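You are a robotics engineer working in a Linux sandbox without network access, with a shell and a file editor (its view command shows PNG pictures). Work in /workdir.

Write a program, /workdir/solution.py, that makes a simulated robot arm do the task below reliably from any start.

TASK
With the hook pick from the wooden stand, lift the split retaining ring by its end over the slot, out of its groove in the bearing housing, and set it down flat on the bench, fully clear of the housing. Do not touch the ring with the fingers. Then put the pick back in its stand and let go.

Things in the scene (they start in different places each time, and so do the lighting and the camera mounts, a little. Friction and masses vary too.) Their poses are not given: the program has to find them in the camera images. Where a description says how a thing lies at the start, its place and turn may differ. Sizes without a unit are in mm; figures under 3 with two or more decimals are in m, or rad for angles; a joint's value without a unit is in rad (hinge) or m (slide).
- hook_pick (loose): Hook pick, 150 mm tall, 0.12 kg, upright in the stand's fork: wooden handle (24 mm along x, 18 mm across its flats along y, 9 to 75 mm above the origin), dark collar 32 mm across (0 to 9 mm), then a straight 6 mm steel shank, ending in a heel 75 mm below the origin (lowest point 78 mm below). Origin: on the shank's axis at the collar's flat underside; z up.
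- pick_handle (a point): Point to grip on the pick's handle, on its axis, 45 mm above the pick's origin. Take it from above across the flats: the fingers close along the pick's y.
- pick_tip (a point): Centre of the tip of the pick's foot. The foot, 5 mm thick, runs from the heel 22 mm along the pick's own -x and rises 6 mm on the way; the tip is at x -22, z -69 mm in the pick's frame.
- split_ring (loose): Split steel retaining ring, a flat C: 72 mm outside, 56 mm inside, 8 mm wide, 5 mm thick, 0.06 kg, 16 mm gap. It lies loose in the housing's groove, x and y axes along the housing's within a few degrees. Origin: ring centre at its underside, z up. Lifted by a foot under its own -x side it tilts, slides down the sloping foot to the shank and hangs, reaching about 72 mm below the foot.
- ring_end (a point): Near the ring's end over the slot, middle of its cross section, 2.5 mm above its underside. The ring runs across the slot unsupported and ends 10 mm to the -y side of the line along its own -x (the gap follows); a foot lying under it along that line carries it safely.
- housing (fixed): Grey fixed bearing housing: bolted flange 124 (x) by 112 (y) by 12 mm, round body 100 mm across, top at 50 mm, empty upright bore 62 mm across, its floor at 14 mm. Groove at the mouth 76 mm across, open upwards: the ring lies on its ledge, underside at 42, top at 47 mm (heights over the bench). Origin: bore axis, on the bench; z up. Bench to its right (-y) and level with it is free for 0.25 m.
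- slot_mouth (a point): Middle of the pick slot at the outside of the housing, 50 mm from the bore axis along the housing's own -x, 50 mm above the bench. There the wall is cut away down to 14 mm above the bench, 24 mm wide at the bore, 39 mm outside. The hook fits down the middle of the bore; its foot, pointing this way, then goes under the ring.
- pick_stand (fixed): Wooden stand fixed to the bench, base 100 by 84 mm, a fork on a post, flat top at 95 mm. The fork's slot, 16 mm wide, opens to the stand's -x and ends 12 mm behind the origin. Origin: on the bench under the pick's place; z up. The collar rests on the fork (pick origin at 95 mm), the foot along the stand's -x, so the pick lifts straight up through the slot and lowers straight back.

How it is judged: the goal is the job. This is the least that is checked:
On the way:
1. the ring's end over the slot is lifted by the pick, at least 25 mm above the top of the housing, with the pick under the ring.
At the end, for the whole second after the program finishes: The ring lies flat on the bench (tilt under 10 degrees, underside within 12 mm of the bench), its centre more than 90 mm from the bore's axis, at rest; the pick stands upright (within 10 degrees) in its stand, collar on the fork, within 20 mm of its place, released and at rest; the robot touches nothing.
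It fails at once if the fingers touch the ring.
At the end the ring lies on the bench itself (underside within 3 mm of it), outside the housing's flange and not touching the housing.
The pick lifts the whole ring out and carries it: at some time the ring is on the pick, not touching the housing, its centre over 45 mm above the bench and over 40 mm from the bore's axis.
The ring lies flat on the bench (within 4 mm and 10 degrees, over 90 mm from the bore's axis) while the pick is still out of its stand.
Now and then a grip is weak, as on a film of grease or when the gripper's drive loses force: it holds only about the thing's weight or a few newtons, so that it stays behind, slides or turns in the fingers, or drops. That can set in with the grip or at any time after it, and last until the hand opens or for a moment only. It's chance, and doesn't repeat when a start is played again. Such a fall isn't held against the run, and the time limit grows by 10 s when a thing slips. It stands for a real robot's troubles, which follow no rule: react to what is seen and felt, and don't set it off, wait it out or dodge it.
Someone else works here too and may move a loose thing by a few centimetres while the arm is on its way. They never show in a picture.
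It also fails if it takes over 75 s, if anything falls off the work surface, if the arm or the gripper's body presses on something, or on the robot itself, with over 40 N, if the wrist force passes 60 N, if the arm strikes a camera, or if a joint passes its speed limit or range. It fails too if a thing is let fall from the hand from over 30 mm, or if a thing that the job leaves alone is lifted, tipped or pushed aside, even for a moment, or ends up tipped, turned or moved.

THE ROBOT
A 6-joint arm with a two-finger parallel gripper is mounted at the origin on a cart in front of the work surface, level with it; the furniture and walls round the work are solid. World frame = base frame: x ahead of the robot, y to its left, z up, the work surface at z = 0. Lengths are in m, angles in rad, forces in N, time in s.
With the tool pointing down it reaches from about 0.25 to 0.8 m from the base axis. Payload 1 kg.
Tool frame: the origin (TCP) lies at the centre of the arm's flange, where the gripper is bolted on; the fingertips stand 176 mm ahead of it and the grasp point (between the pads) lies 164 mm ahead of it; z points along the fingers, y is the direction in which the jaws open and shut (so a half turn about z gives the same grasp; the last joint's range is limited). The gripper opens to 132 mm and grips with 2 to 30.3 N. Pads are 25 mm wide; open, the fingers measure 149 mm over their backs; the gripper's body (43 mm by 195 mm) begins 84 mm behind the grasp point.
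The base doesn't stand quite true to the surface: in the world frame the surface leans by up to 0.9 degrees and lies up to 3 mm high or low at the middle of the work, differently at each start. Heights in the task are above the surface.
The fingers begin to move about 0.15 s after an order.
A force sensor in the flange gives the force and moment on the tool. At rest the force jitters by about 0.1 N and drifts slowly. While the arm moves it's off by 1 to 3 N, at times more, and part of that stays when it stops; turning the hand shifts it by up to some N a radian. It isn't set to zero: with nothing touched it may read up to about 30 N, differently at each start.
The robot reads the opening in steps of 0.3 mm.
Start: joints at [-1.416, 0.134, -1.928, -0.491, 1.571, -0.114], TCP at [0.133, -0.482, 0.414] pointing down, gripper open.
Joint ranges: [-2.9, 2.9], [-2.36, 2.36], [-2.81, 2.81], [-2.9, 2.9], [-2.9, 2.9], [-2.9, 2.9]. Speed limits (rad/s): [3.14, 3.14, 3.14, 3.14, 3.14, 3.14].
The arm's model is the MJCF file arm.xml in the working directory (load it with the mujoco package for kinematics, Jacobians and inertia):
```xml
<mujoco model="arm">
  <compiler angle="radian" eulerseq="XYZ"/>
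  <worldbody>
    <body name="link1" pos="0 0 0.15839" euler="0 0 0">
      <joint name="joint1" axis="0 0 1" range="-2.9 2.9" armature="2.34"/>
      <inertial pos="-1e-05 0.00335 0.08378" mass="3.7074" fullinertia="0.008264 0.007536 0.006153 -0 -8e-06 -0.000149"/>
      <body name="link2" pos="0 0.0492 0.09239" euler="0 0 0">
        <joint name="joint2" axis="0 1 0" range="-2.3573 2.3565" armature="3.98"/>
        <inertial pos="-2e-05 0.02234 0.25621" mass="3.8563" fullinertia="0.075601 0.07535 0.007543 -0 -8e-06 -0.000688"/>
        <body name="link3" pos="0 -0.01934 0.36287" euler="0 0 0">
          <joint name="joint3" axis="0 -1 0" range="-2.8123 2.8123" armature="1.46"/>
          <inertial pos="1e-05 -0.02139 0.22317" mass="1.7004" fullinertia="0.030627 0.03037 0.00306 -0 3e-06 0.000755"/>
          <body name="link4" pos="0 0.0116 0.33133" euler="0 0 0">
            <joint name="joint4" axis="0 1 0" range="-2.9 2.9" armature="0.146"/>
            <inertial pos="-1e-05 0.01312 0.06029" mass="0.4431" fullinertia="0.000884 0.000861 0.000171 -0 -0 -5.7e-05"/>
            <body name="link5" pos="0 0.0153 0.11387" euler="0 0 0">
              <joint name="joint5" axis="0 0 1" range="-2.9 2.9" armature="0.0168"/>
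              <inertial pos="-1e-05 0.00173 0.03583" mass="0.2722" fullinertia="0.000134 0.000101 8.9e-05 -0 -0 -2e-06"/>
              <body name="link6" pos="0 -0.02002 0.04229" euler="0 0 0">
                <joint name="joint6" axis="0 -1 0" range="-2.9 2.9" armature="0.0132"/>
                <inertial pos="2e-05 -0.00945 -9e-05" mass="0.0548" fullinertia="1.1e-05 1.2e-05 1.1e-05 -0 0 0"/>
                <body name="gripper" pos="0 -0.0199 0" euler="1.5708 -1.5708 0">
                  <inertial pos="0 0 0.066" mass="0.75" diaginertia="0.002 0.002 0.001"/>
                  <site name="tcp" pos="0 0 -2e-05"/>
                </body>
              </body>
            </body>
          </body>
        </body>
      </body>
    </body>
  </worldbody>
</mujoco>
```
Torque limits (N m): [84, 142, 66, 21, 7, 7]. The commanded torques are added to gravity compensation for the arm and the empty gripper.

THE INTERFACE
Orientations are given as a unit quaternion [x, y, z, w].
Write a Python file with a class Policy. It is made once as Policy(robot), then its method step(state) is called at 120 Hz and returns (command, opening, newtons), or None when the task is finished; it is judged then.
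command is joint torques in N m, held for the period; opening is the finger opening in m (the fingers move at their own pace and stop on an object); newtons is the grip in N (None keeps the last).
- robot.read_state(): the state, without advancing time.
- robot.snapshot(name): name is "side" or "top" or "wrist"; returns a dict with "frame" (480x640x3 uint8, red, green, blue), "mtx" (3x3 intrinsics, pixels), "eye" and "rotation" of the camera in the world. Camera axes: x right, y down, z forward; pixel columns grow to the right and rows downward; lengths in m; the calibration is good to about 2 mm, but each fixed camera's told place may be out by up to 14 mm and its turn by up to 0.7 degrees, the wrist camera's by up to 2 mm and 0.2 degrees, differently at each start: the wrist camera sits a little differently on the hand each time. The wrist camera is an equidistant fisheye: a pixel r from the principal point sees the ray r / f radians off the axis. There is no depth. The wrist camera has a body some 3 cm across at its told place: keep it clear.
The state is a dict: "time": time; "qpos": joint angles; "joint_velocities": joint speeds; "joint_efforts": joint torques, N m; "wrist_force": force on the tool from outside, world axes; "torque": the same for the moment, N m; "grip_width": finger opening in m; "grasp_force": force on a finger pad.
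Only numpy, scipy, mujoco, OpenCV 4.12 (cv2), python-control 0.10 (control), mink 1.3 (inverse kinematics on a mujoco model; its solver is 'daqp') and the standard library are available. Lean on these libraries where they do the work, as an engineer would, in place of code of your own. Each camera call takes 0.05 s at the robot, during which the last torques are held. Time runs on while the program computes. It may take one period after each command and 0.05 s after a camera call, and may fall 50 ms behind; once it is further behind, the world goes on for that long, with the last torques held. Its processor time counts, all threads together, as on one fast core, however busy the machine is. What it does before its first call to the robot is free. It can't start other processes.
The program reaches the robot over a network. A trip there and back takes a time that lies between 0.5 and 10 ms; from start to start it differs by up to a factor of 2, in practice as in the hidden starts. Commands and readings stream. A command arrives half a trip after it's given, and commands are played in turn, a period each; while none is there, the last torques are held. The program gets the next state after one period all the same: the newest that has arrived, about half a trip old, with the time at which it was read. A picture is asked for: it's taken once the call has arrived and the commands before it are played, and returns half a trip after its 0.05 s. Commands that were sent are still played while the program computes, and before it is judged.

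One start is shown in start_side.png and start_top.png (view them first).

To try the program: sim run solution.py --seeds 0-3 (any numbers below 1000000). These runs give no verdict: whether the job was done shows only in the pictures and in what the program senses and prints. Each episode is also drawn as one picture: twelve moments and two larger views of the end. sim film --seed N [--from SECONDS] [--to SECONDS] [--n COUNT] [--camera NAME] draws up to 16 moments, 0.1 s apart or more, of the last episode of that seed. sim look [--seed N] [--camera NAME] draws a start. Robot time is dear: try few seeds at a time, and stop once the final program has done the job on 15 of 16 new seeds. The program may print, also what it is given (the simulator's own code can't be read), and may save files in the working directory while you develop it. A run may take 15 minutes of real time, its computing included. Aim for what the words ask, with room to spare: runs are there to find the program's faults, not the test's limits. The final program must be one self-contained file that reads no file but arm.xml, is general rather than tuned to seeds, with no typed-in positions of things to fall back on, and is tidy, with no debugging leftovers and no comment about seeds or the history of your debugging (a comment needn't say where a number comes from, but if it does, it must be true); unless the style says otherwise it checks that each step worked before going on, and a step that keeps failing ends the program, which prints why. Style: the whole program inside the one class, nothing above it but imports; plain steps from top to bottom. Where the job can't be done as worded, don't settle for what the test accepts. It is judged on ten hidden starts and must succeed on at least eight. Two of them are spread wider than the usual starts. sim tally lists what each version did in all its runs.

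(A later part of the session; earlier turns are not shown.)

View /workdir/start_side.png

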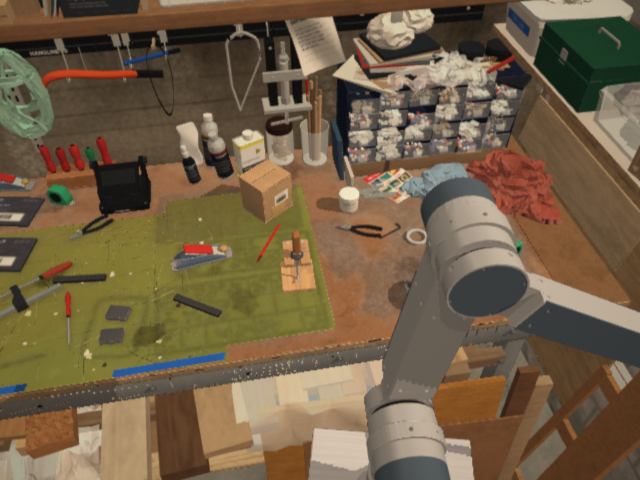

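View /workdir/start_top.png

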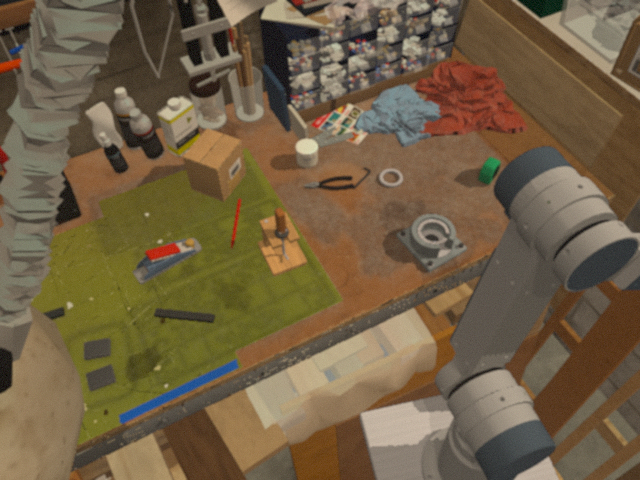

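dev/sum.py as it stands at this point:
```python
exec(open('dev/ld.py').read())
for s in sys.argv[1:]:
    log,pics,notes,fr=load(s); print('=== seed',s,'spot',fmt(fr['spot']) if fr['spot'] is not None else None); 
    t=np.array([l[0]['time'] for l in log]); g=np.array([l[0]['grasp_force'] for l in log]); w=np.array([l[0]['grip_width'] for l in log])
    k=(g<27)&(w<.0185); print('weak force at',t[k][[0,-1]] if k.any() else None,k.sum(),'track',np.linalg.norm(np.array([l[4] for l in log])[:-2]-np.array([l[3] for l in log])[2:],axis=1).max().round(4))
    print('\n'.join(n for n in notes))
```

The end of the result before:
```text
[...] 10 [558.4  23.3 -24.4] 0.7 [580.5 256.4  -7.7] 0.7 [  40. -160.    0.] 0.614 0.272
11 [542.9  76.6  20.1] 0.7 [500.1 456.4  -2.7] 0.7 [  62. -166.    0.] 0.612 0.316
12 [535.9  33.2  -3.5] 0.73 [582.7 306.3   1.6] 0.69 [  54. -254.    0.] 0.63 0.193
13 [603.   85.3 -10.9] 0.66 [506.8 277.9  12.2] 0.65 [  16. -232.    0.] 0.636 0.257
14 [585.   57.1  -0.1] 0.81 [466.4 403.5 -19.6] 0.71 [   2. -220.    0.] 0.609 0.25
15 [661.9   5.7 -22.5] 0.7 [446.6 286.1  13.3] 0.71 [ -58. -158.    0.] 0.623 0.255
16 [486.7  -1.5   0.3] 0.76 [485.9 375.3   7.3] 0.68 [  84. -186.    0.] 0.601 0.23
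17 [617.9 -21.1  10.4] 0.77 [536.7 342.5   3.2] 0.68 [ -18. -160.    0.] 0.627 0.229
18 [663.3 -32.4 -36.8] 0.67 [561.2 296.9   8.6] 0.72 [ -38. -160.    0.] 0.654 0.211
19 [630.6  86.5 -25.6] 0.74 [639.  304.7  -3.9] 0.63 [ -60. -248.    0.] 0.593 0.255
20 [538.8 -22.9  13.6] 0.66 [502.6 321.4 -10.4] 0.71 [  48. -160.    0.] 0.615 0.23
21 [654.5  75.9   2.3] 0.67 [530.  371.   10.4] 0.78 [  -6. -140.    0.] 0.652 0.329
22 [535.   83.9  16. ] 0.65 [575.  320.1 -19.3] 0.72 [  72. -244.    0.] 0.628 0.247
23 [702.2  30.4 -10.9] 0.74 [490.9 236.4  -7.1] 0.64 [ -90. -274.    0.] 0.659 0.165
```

View /workdir/pics/film_23_12.png

View /workdir/m2.png

```bash
cd /workdir && python dev/sum.py 12 | uniq -w 14 | tail -60; cat dev/show.py; python dev/show.py 12 "range(15,27)"
```

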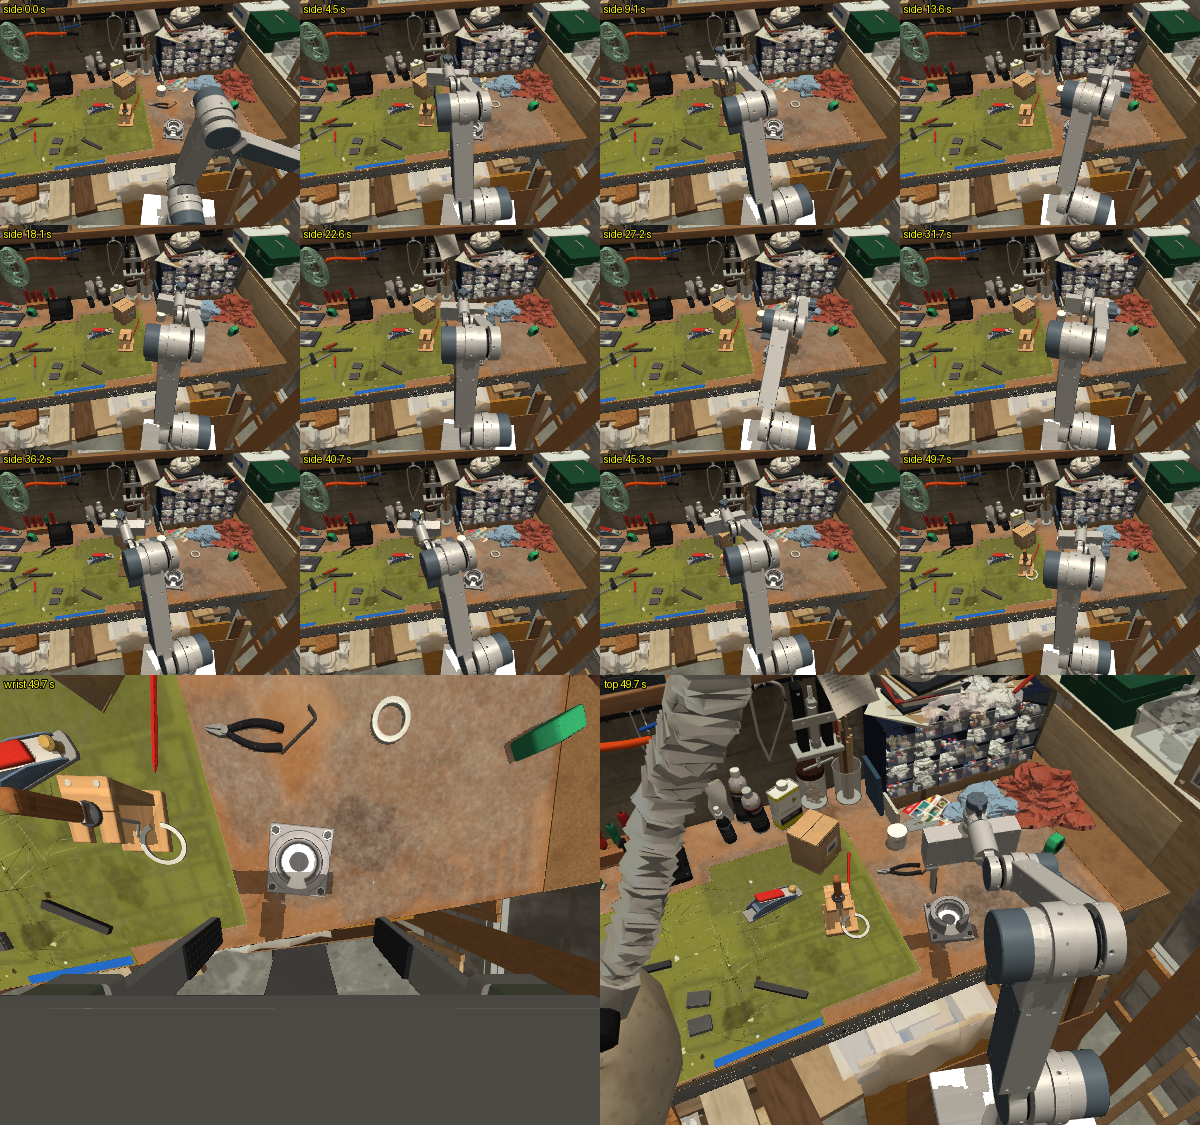

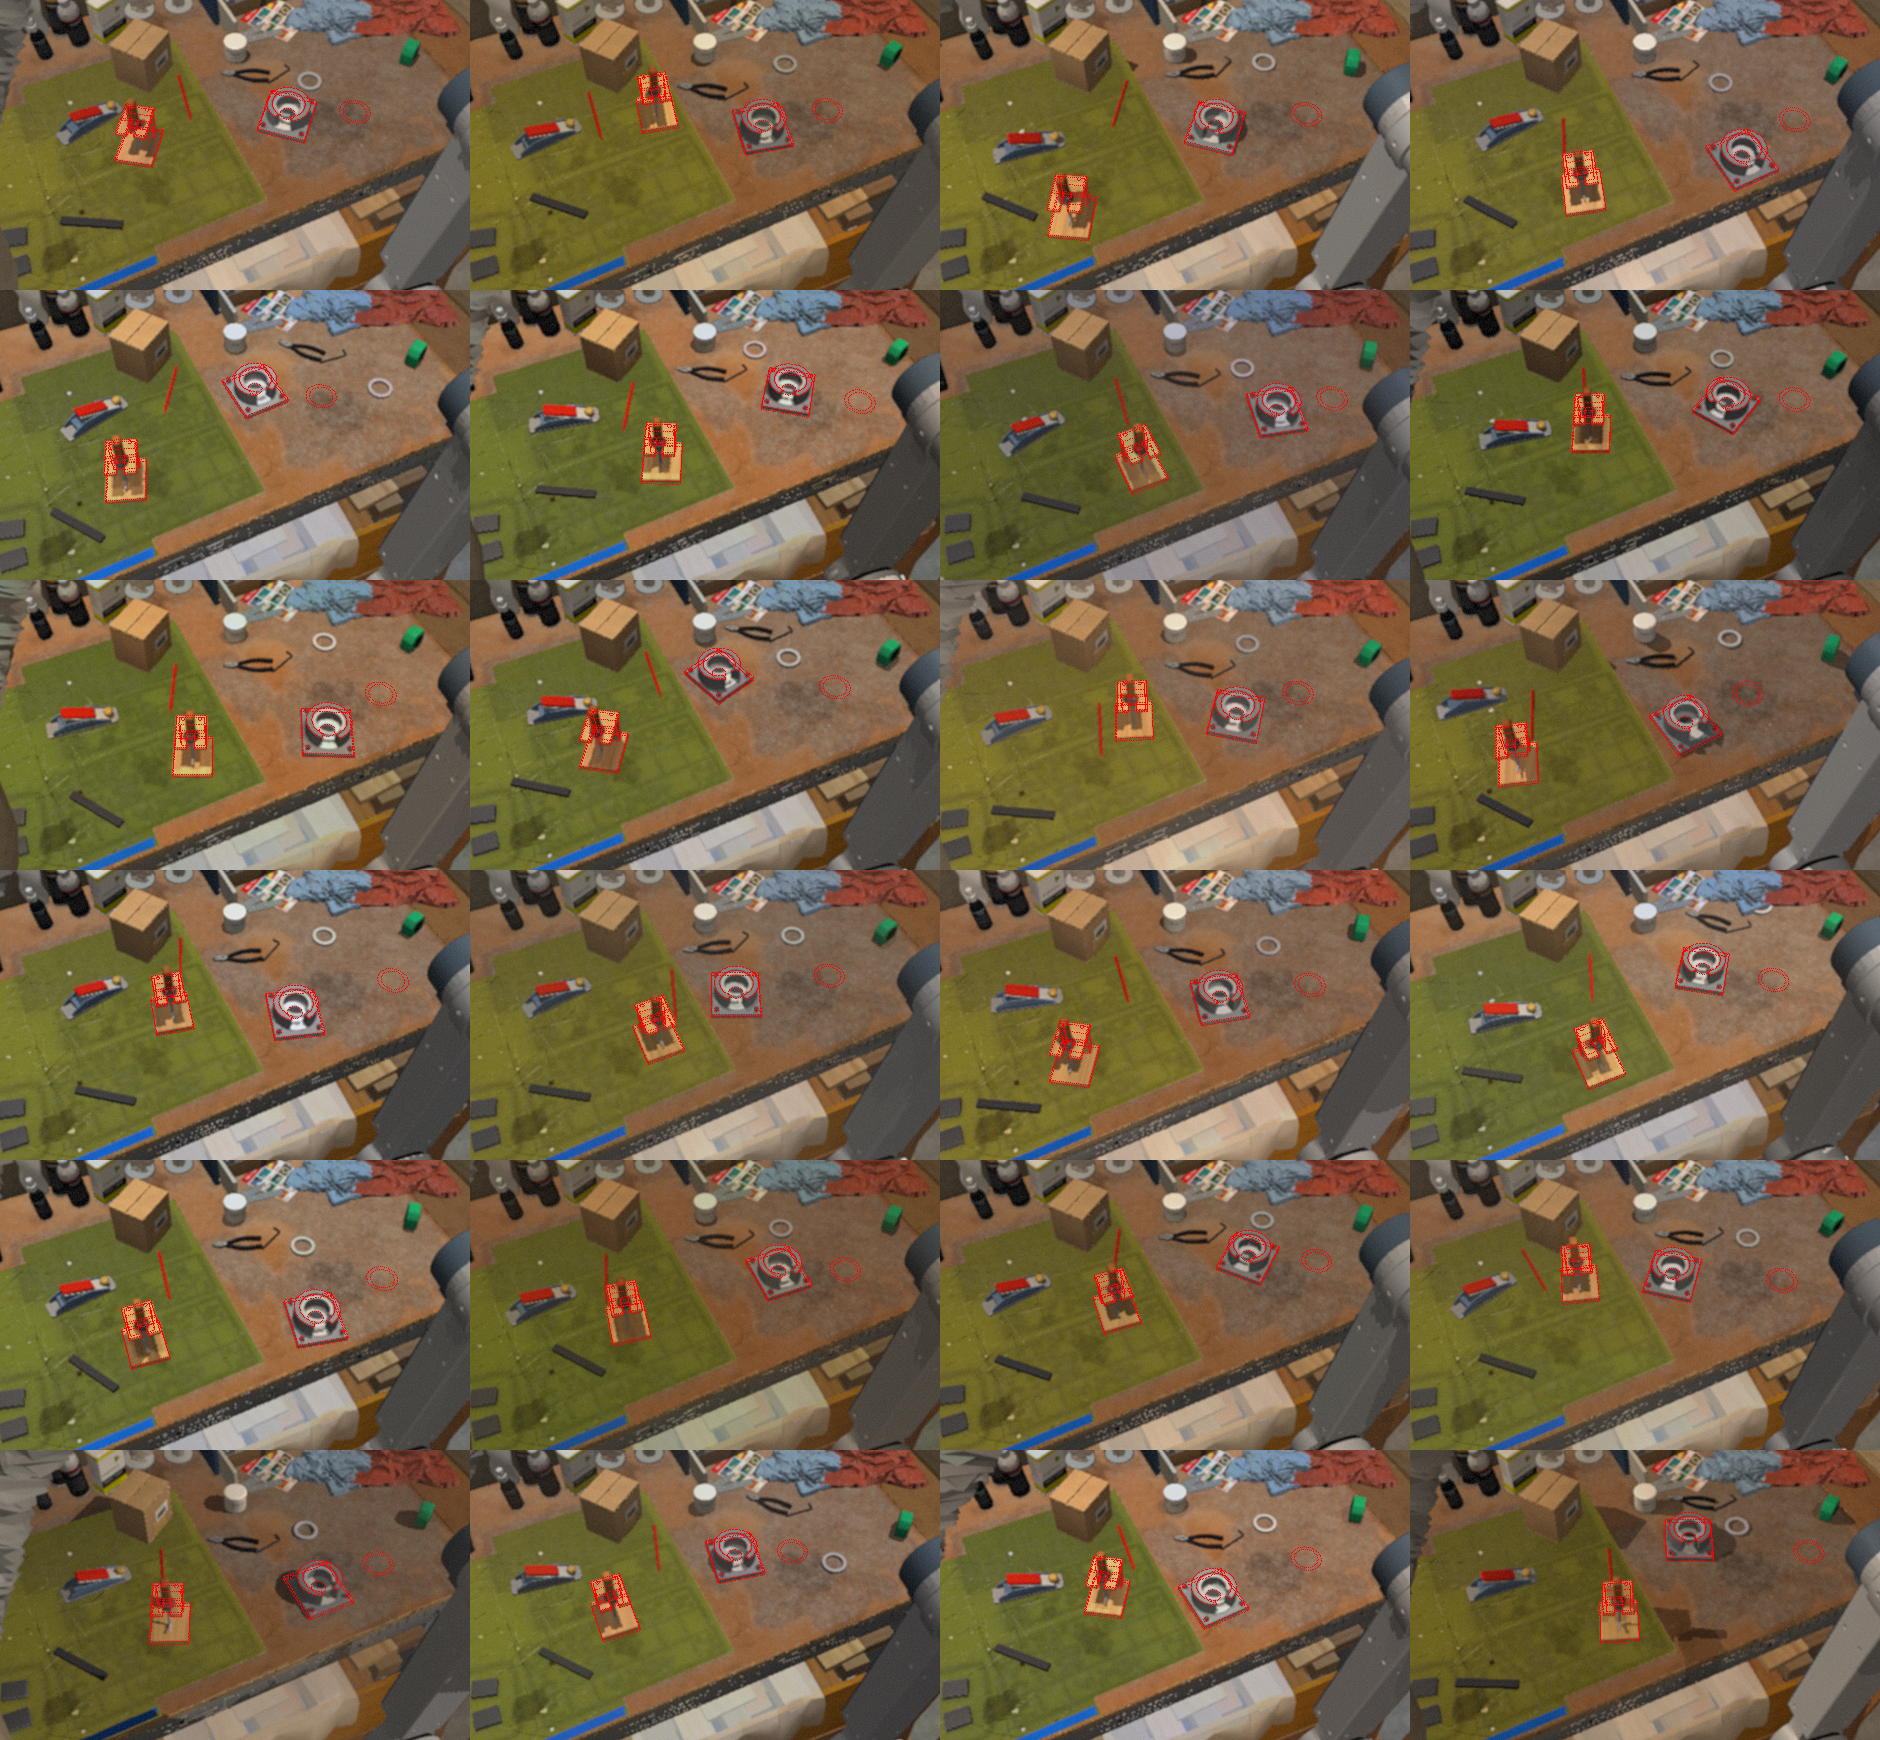

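```text
=== seed 12 spot [ 616.6 -147.8    5.5    0.     0.     0. ]
weak force at [ 7.342 43.175] 115 track 0.0061
0.11 pic 0 housing_part  [528.8, 37.7, 0.0, -2.8, 0.0, 0.0] 0.77
0.11 pic 0 stand_part  [571.9, 312.6, 0.0, 2.1, 0.0, 0.0] 0.69
3.08 pic 1 housing_part  [532.5, 34.6, 0.6, -1.8, 0.0, 0.0] 0.78
4.03 pic 2 housing_part  [532.6, 34.2, 2.5, -1.9, 0.0, 0.0] 0.8
4.89 pic 3 stand_part  [572.6, 310.1, 1.3, 2.1, 0.0, 0.0] 0.66
5.68 pic 4 stand_part  [574.4, 309.0, 1.9, 2.2, -1.1, -0.5] 0.73
5.84 pic 5 pick_part  [573.0, 309.1, 96.9, 2.7, 0.0, 0.0] 0.85
6.65 pic 6 pick_part  [572.9, 308.9, 96.9, 5.2, 0.0, 0.0] 0.87
7.64 pic 7 pick_part HAND [0.3, -0.1, -44.5, 0.0, -0.3, 0.0] 0.88
8.08 pic 8 pick_part HAND [0.4, -0.1, -44.4, 0.0, -0.4, 0.0] 0.86
9.10 pic 9 pick_part HAND [0.4, -0.1, -44.2, 0.0, -0.2, 0.0] 0.94
10.83 pic 10 pick_part HAND [0.5, -0.1, -44.0, 0.0, -0.3, -0.0] 0.95
12.55 STOPPED 4 [617.2, -147.6, 128.1, 0.0, 0.2, 0.1]
13.22 pic 11 pick_part HAND [0.5, -0.1, -44.2, 0.0, -0.4, -0.0] 0.9
14.29 pic 12 pick_part HAND [0.5, -0.2, -44.2, 0.0, -0.5, 0.0] 0.9
15.56 pic 13 pick_part HAND [0.7, -0.1, -44.3, 0.0, -0.7, -0.0] 0.91
16.28 pic 14 pick_part HAND [0.7, -0.1, -43.8, 0.0, -0.6, 0.0] 0.92
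16.86 pic 15 pick_part HAND [0.6, -0.1, -43.9, 0.0, -0.5, 0.0] 0.96
17.03 FAULT
19.36 pic 16 pick_part  [627.0, 279.5, -7.5, 129.4, 69.1, 123.4] 0.52
21.89 pic 18 pick_part  [553.7, 22.7, 59.9, -24.4, 58.5, -0.9] 0.8
21.89 pic 18 ring_part  [563.0, 116.6, 5.5, 0.0, 0.0, 0.0] 0.2
27.88 pic 19 pick_part HAND [-7.3, -0.1, -37.7, -0.7, 14.3, -0.1] 0.75
32.40 pic 20 pick_part HAND [-16.0, 2.0, -34.5, 0.4, 22.0, 1.9] 0.97
34.73 pic 21 pick_part HAND [-16.2, 2.0, -35.3, 0.4, 21.9, 1.9] 0.84
36.60 pic 22 pick_part HAND [-15.9, 1.9, -35.8, 0.4, 21.6, 1.9] 0.8
37.18 STOPPED 8 [579.1, 309.5, 212.5, 2.1, -23.7, -1.6]
37.99 pic 23 pick_part HAND [-9.7, 2.0, -36.8, 0.4, 16.9, 1.9] 0.77
38.88 STOPPED 8 [579.2, 309.6, 212.8, 2.1, -23.7, -1.5]
39.68 pic 24 pick_part HAND [-14.9, 2.0, -35.0, 0.4, 22.2, 1.9] 0.95
40.27 STOPPED 8 [579.3, 309.5, 213.0, 2.2, -23.7, -1.6]
41.07 pic 25 pick_part HAND [-13.0, 2.0, -35.5, 0.4, 21.1, 1.9] 0.91
42.48 pic 26 pick_part HAND [-17.3, 2.0, -33.9, 0.4, 25.2, 2.0] 1.0
43.02 STOPPED 3 [574.7, 309.5, 136.5, 2.5, -25.4, -1.7]
45.01 pic 27 pick_part  [579.1, 308.8, 96.9, 3.8, 0.0, 0.0] 0.86
46.31 pic 28 ring_part  [693.6, 244.6, 5.5, 0.0, 0.0, 0.0] 0.39
47.61 pic 30 ring_part  [689.4, 246.3, 5.5, 0.0, 0.0, 0.0] 0.23
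import sys,pickle,numpy as np,cv2; sys.path.insert(0,'.')
import matplotlib; matplotlib.use('Agg'); import matplotlib.pyplot as plt
from solution import Policy
v=Policy.__new__(Policy); v.build_parts()
log,pics,notes,fr=pickle.load(open(f'data/s{sys.argv[1]}.pkl','rb')); print('\n'.join(notes))
sel=eval(sys.argv[2]) if len(sys.argv)>2 else range(len(pics)); I=[]
for i in sel:
    p=pics[i]; w=v.make_view(p,p['fisheye']); im=np.uint8(255*(p['frame'][...,::-1]/255)**.8).copy(); s=2; im=cv2.resize(im,None,fx=s,fy=s,interpolation=cv2.INTER_CUBIC)
    for n,f in dict(p['fits']).items():
        for u in v.project(w,v.outline(w,getattr(v,n),f)[0])[::2]: cv2.circle(im,tuple(np.round((u+.5)*s-.5).astype(int).tolist()),1,(0,0,255),-1)
    im=im[200:800,400:880].copy() if p['fisheye'] and len(sys.argv)<4 else cv2.resize(im,(480,600) if len(sys.argv)<4 else (960,720),interpolation=cv2.INTER_AREA)
    cv2.putText(im,f"{i} t={p['t']:.1f}",(5,20),0,.7,(255,255,255),2); I.append(im)
n=4 if len(sys.argv)<4 else 2
while len(I)%n:I.append(I[0]*0)
cv2.imwrite('m.png',np.vstack([np.hstack(I[i:i+n]) for i in range(0,len(I),n)]))
t=np.array([l[0]['time'] for l in log]);q=np.array([l[0]['qpos'] for l in log]);r=np.array([l[1] for l in log]);F=np.array([l[0]['wrist_force'] for l in log]);M=np.array([l[0]['torque'] for l in log]);g=np.array([[l[0]['grasp_force'],l[0]['grip_width']*1e3] for l in log]);h=np.array([l[3] for l in log]);ht=np.array([l[4] for l in log])
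f,a=plt.subplots(6,1,figsize=(18,14),sharex=True);a[0].plot(t[2:],(r[:-2]-q[2:])*1e3);a[0].legend('123456');a[1].plot(t[2:],(ht[:-2]-h[2:])*1e3);a[2].plot(t,F-F[0]);a[3].plot(t,M-M[0]);a[4].plot(t,g);a[4].set_ylim(0,40);a[5].plot(t,h)
for x in a:x.grid()
plt.tight_layout();plt.savefig('p.png')
0.11 pic 0 housing_part  [528.8, 37.7, 0.0, -2.8, 0.0, 0.0] 0.77
0.11 pic 0 stand_part  [571.9, 312.6, 0.0, 2.1, 0.0, 0.0] 0.69
3.08 pic 1 housing_part  [532.5, 34.6, 0.6, -1.8, 0.0, 0.0] 0.78
4.03 pic 2 housing_part  [532.6, 34.2, 2.5, -1.9, 0.0, 0.0] 0.8
4.89 pic 3 stand_part  [572.6, 310.1, 1.3, 2.1, 0.0, 0.0] 0.66
5.68 pic 4 stand_part  [574.4, 309.0, 1.9, 2.2, -1.1, -0.5] 0.73
5.84 pic 5 pick_part  [573.0, 309.1, 96.9, 2.7, 0.0, 0.0] 0.85
6.65 pic 6 pick_part  [572.9, 308.9, 96.9, 5.2, 0.0, 0.0] 0.87
7.64 pic 7 pick_part HAND [0.3, -0.1, -44.5, 0.0, -0.3, 0.0] 0.88
7.64 pic 7 pick_part HAND [0.3, -0.1, -44.5, 0.0, -0.3, 0.0] 0.88
8.08 pic 8 pick_part HAND [0.4, -0.1, -44.4, 0.0, -0.4, 0.0] 0.86
8.08 pic 8 pick_part HAND [0.4, -0.1, -44.4, -0.0, -0.4, 0.0] 0.86
9.10 pic 9 pick_part HAND [0.4, -0.1, -44.2, 0.0, -0.2, 0.0] 0.94
9.10 pic 9 pick_part HAND [0.4, -0.1, -44.2, 0.0, -0.2, 0.0] 0.94
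10.83 pic 10 pick_part HAND [0.5, -0.1, -44.0, 0.0, -0.3, -0.0] 0.95
10.83 pic 10 pick_part HAND [0.5, -0.1, -44.0, 0.0, -0.3, -0.0] 0.95
12.55 STOPPED 4 [617.2, -147.6, 128.1, 0.0, 0.2, 0.1]
13.22 pic 11 pick_part HAND [0.5, -0.1, -44.2, 0.0, -0.4, -0.0] 0.9
13.22 pic 11 pick_part HAND [0.5, -0.1, -44.2, 0.0, -0.4, -0.0] 0.9
14.29 pic 12 pick_part HAND [0.5, -0.2, -44.2, 0.0, -0.5, 0.0] 0.9
14.29 pic 12 pick_part HAND [0.5, -0.2, -44.2, 0.0, -0.5, 0.0] 0.9
15.56 pic 13 pick_part HAND [0.7, -0.1, -44.3, 0.0, -0.7, -0.0] 0.91
15.56 pic 13 pick_part HAND [0.7, -0.1, -44.3, 0.0, -0.7, 0.0] 0.91
16.28 pic 14 pick_part HAND [0.7, -0.1, -43.8, 0.0, -0.6, 0.0] 0.92
16.28 pic 14 pick_part HAND [0.7, -0.1, -43.8, 0.0, -0.6, 0.0] 0.92
16.86 pic 15 pick_part HAND [0.6, -0.1, -43.9, 0.0, -0.5, 0.0] 0.96
16.86 pic 15 pick_part HAND [0.6, -0.1, -43.9, 0.0, -0.5, 0.0] 0.96
17.03 FAULT
19.36 pic 16 pick_part  [627.0, 279.5, -7.5, 129.4, 69.1, 123.4] 0.52
19.36 pic 16 pick_part  [550.7, 24.1, 49.7, -41.0, 85.5, -17.4] 0.8
19.36 pic 16 pick_part  [382.0, -30.0, 36.0, 5.4, 69.7, 88.4] 0.46
21.89 pic 18 pick_part  [553.7, 22.7, 59.9, -24.4, 58.5, -0.9] 0.8
21.89 pic 18 pick_part  [548.1, 20.8, 72.0, -4.8, 80.4, 11.4] 0.44
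21.89 pic 18 pick_part  [553.7, 22.7, 59.9, -24.4, 58.4, -0.9] 0.8
21.89 pic 18 pick_part  [553.8, 22.7, 59.9, -24.4, 58.4, -0.9] 0.8
21.89 pic 18 pick_part  [553.8, 22.7, 59.8, -24.4, 58.5, -0.9] 0.79
21.89 pic 18 pick_part  [553.8, 22.7, 59.9, -24.5, 58.4, -0.9] 0.8
21.89 pic 18 pick_part  [553.7, 23.1, 59.2, 27.8, 49.0, 41.9] 0.64
21.89 pic 18 pick_part  [553.1, 22.9, 57.6, 74.1, -13.2, 61.6] 0.58
21.89 pic 18 pick_part  [553.4, 22.3, 58.6, 108.1, -49.7, 39.8] 0.65
21.89 pic 18 pick_part  [553.7, 22.8, 59.9, 157.1, -58.5, -0.4] 0.79
21.89 pic 18 pick_part  [553.8, 23.1, 59.1, -152.8, -49.1, -41.5] 0.63
21.89 pic 18 pick_part  [553.3, 22.9, 57.0, -109.4, 7.3, -61.8] 0.57
21.89 pic 18 pick_part  [553.4, 22.3, 58.5, -72.2, 49.5, -40.2] 0.66
21.89 pic 18 ring_part  [563.0, 116.6, 5.5, 0.0, 0.0, 0.0] 0.2
27.88 pic 19 pick_part HAND [-7.3, -0.1, -37.7, -0.7, 14.3, -0.1] 0.75
27.88 pic 19 pick_part HAND [-7.3, -0.1, -37.7, -0.7, 14.3, -0.1] 0.74
27.88 pic 19 pick_part HAND [-16.1, -0.1, -34.1, -0.7, 22.5, -0.2] 0.86
32.40 pic 20 pick_part HAND [-16.0, 2.0, -34.5, 0.4, 22.0, 1.9] 0.97
32.40 pic 20 pick_part HAND [-14.6, 0.5, -33.7, -21.9, 20.3, -7.4] 0.59
32.40 pic 20 pick_part HAND [-14.3, 0.0, -29.6, 6.2, 22.9, 2.6] 0.72
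32.40 pic 20 pick_part HAND [-13.7, -3.2, -31.6, -48.5, 13.0, -17.6] 0.62
32.40 pic 20 pick_part HAND [-15.0, 0.9, -32.9, 48.7, 14.3, 16.8] 0.52
34.73 pic 21 pick_part HAND [-16.2, 2.0, -35.3, 0.4, 21.9, 1.9] 0.84
34.73 pic 21 pick_part HAND [-13.0, 2.0, -36.9, 0.4, 18.8, 1.9] 0.82
36.60 pic 22 pick_part HAND [-15.9, 1.9, -35.8, 0.4, 21.6, 1.9] 0.8
36.60 pic 22 pick_part HAND [-12.3, 1.9, -37.5, 0.4, 18.1, 1.9] 0.64
37.18 STOPPED 8 [579.1, 309.5, 212.5, 2.1, -23.7, -1.6]
37.99 pic 23 pick_part HAND [-9.7, 2.0, -36.8, 0.4, 16.9, 1.9] 0.77
37.99 pic 23 pick_part HAND [-9.4, 2.0, -36.7, 0.4, 16.7, 1.9] 0.82
37.99 pic 23 pick_part HAND [-15.4, 2.0, -35.2, 0.4, 21.9, 1.9] 0.76
38.88 STOPPED 8 [579.2, 309.6, 212.8, 2.1, -23.7, -1.5]
39.68 pic 24 pick_part HAND [-14.9, 2.0, -35.0, 0.4, 22.2, 1.9] 0.95
39.68 pic 24 pick_part HAND [-14.9, 2.0, -35.0, 0.4, 22.2, 1.9] 0.95
40.27 STOPPED 8 [579.3, 309.5, 213.0, 2.2, -23.7, -1.6]
41.07 pic 25 pick_part HAND [-13.0, 2.0, -35.5, 0.4, 21.1, 1.9] 0.91
41.07 pic 25 pick_part HAND [-12.5, 2.0, -36.1, 0.4, 20.7, 1.9] 0.97
41.07 pic 25 pick_part HAND [-17.5, 2.0, -34.1, 0.4, 25.2, 2.0] 1.0
42.48 pic 26 pick_part HAND [-17.3, 2.0, -33.9, 0.4, 25.2, 2.0] 1.0
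42.48 pic 26 pick_part HAND [-12.8, 2.0, -36.6, 0.4, 20.7, 1.9] 0.91
43.02 STOPPED 3 [574.7, 309.5, 136.5, 2.5, -25.4, -1.7]
45.01 pic 27 pick_part  [579.1, 308.8, 96.9, 3.8, 0.0, 0.0] 0.86
46.31 pic 28 ring_part  [693.6, 244.6, 5.5, 0.0, 0.0, 0.0] 0.39
47.61 pic 30 ring_part  [689.4, 246.3, 5.5, 0.0, 0.0, 0.0] 0.23
```

View /workdir/m.png

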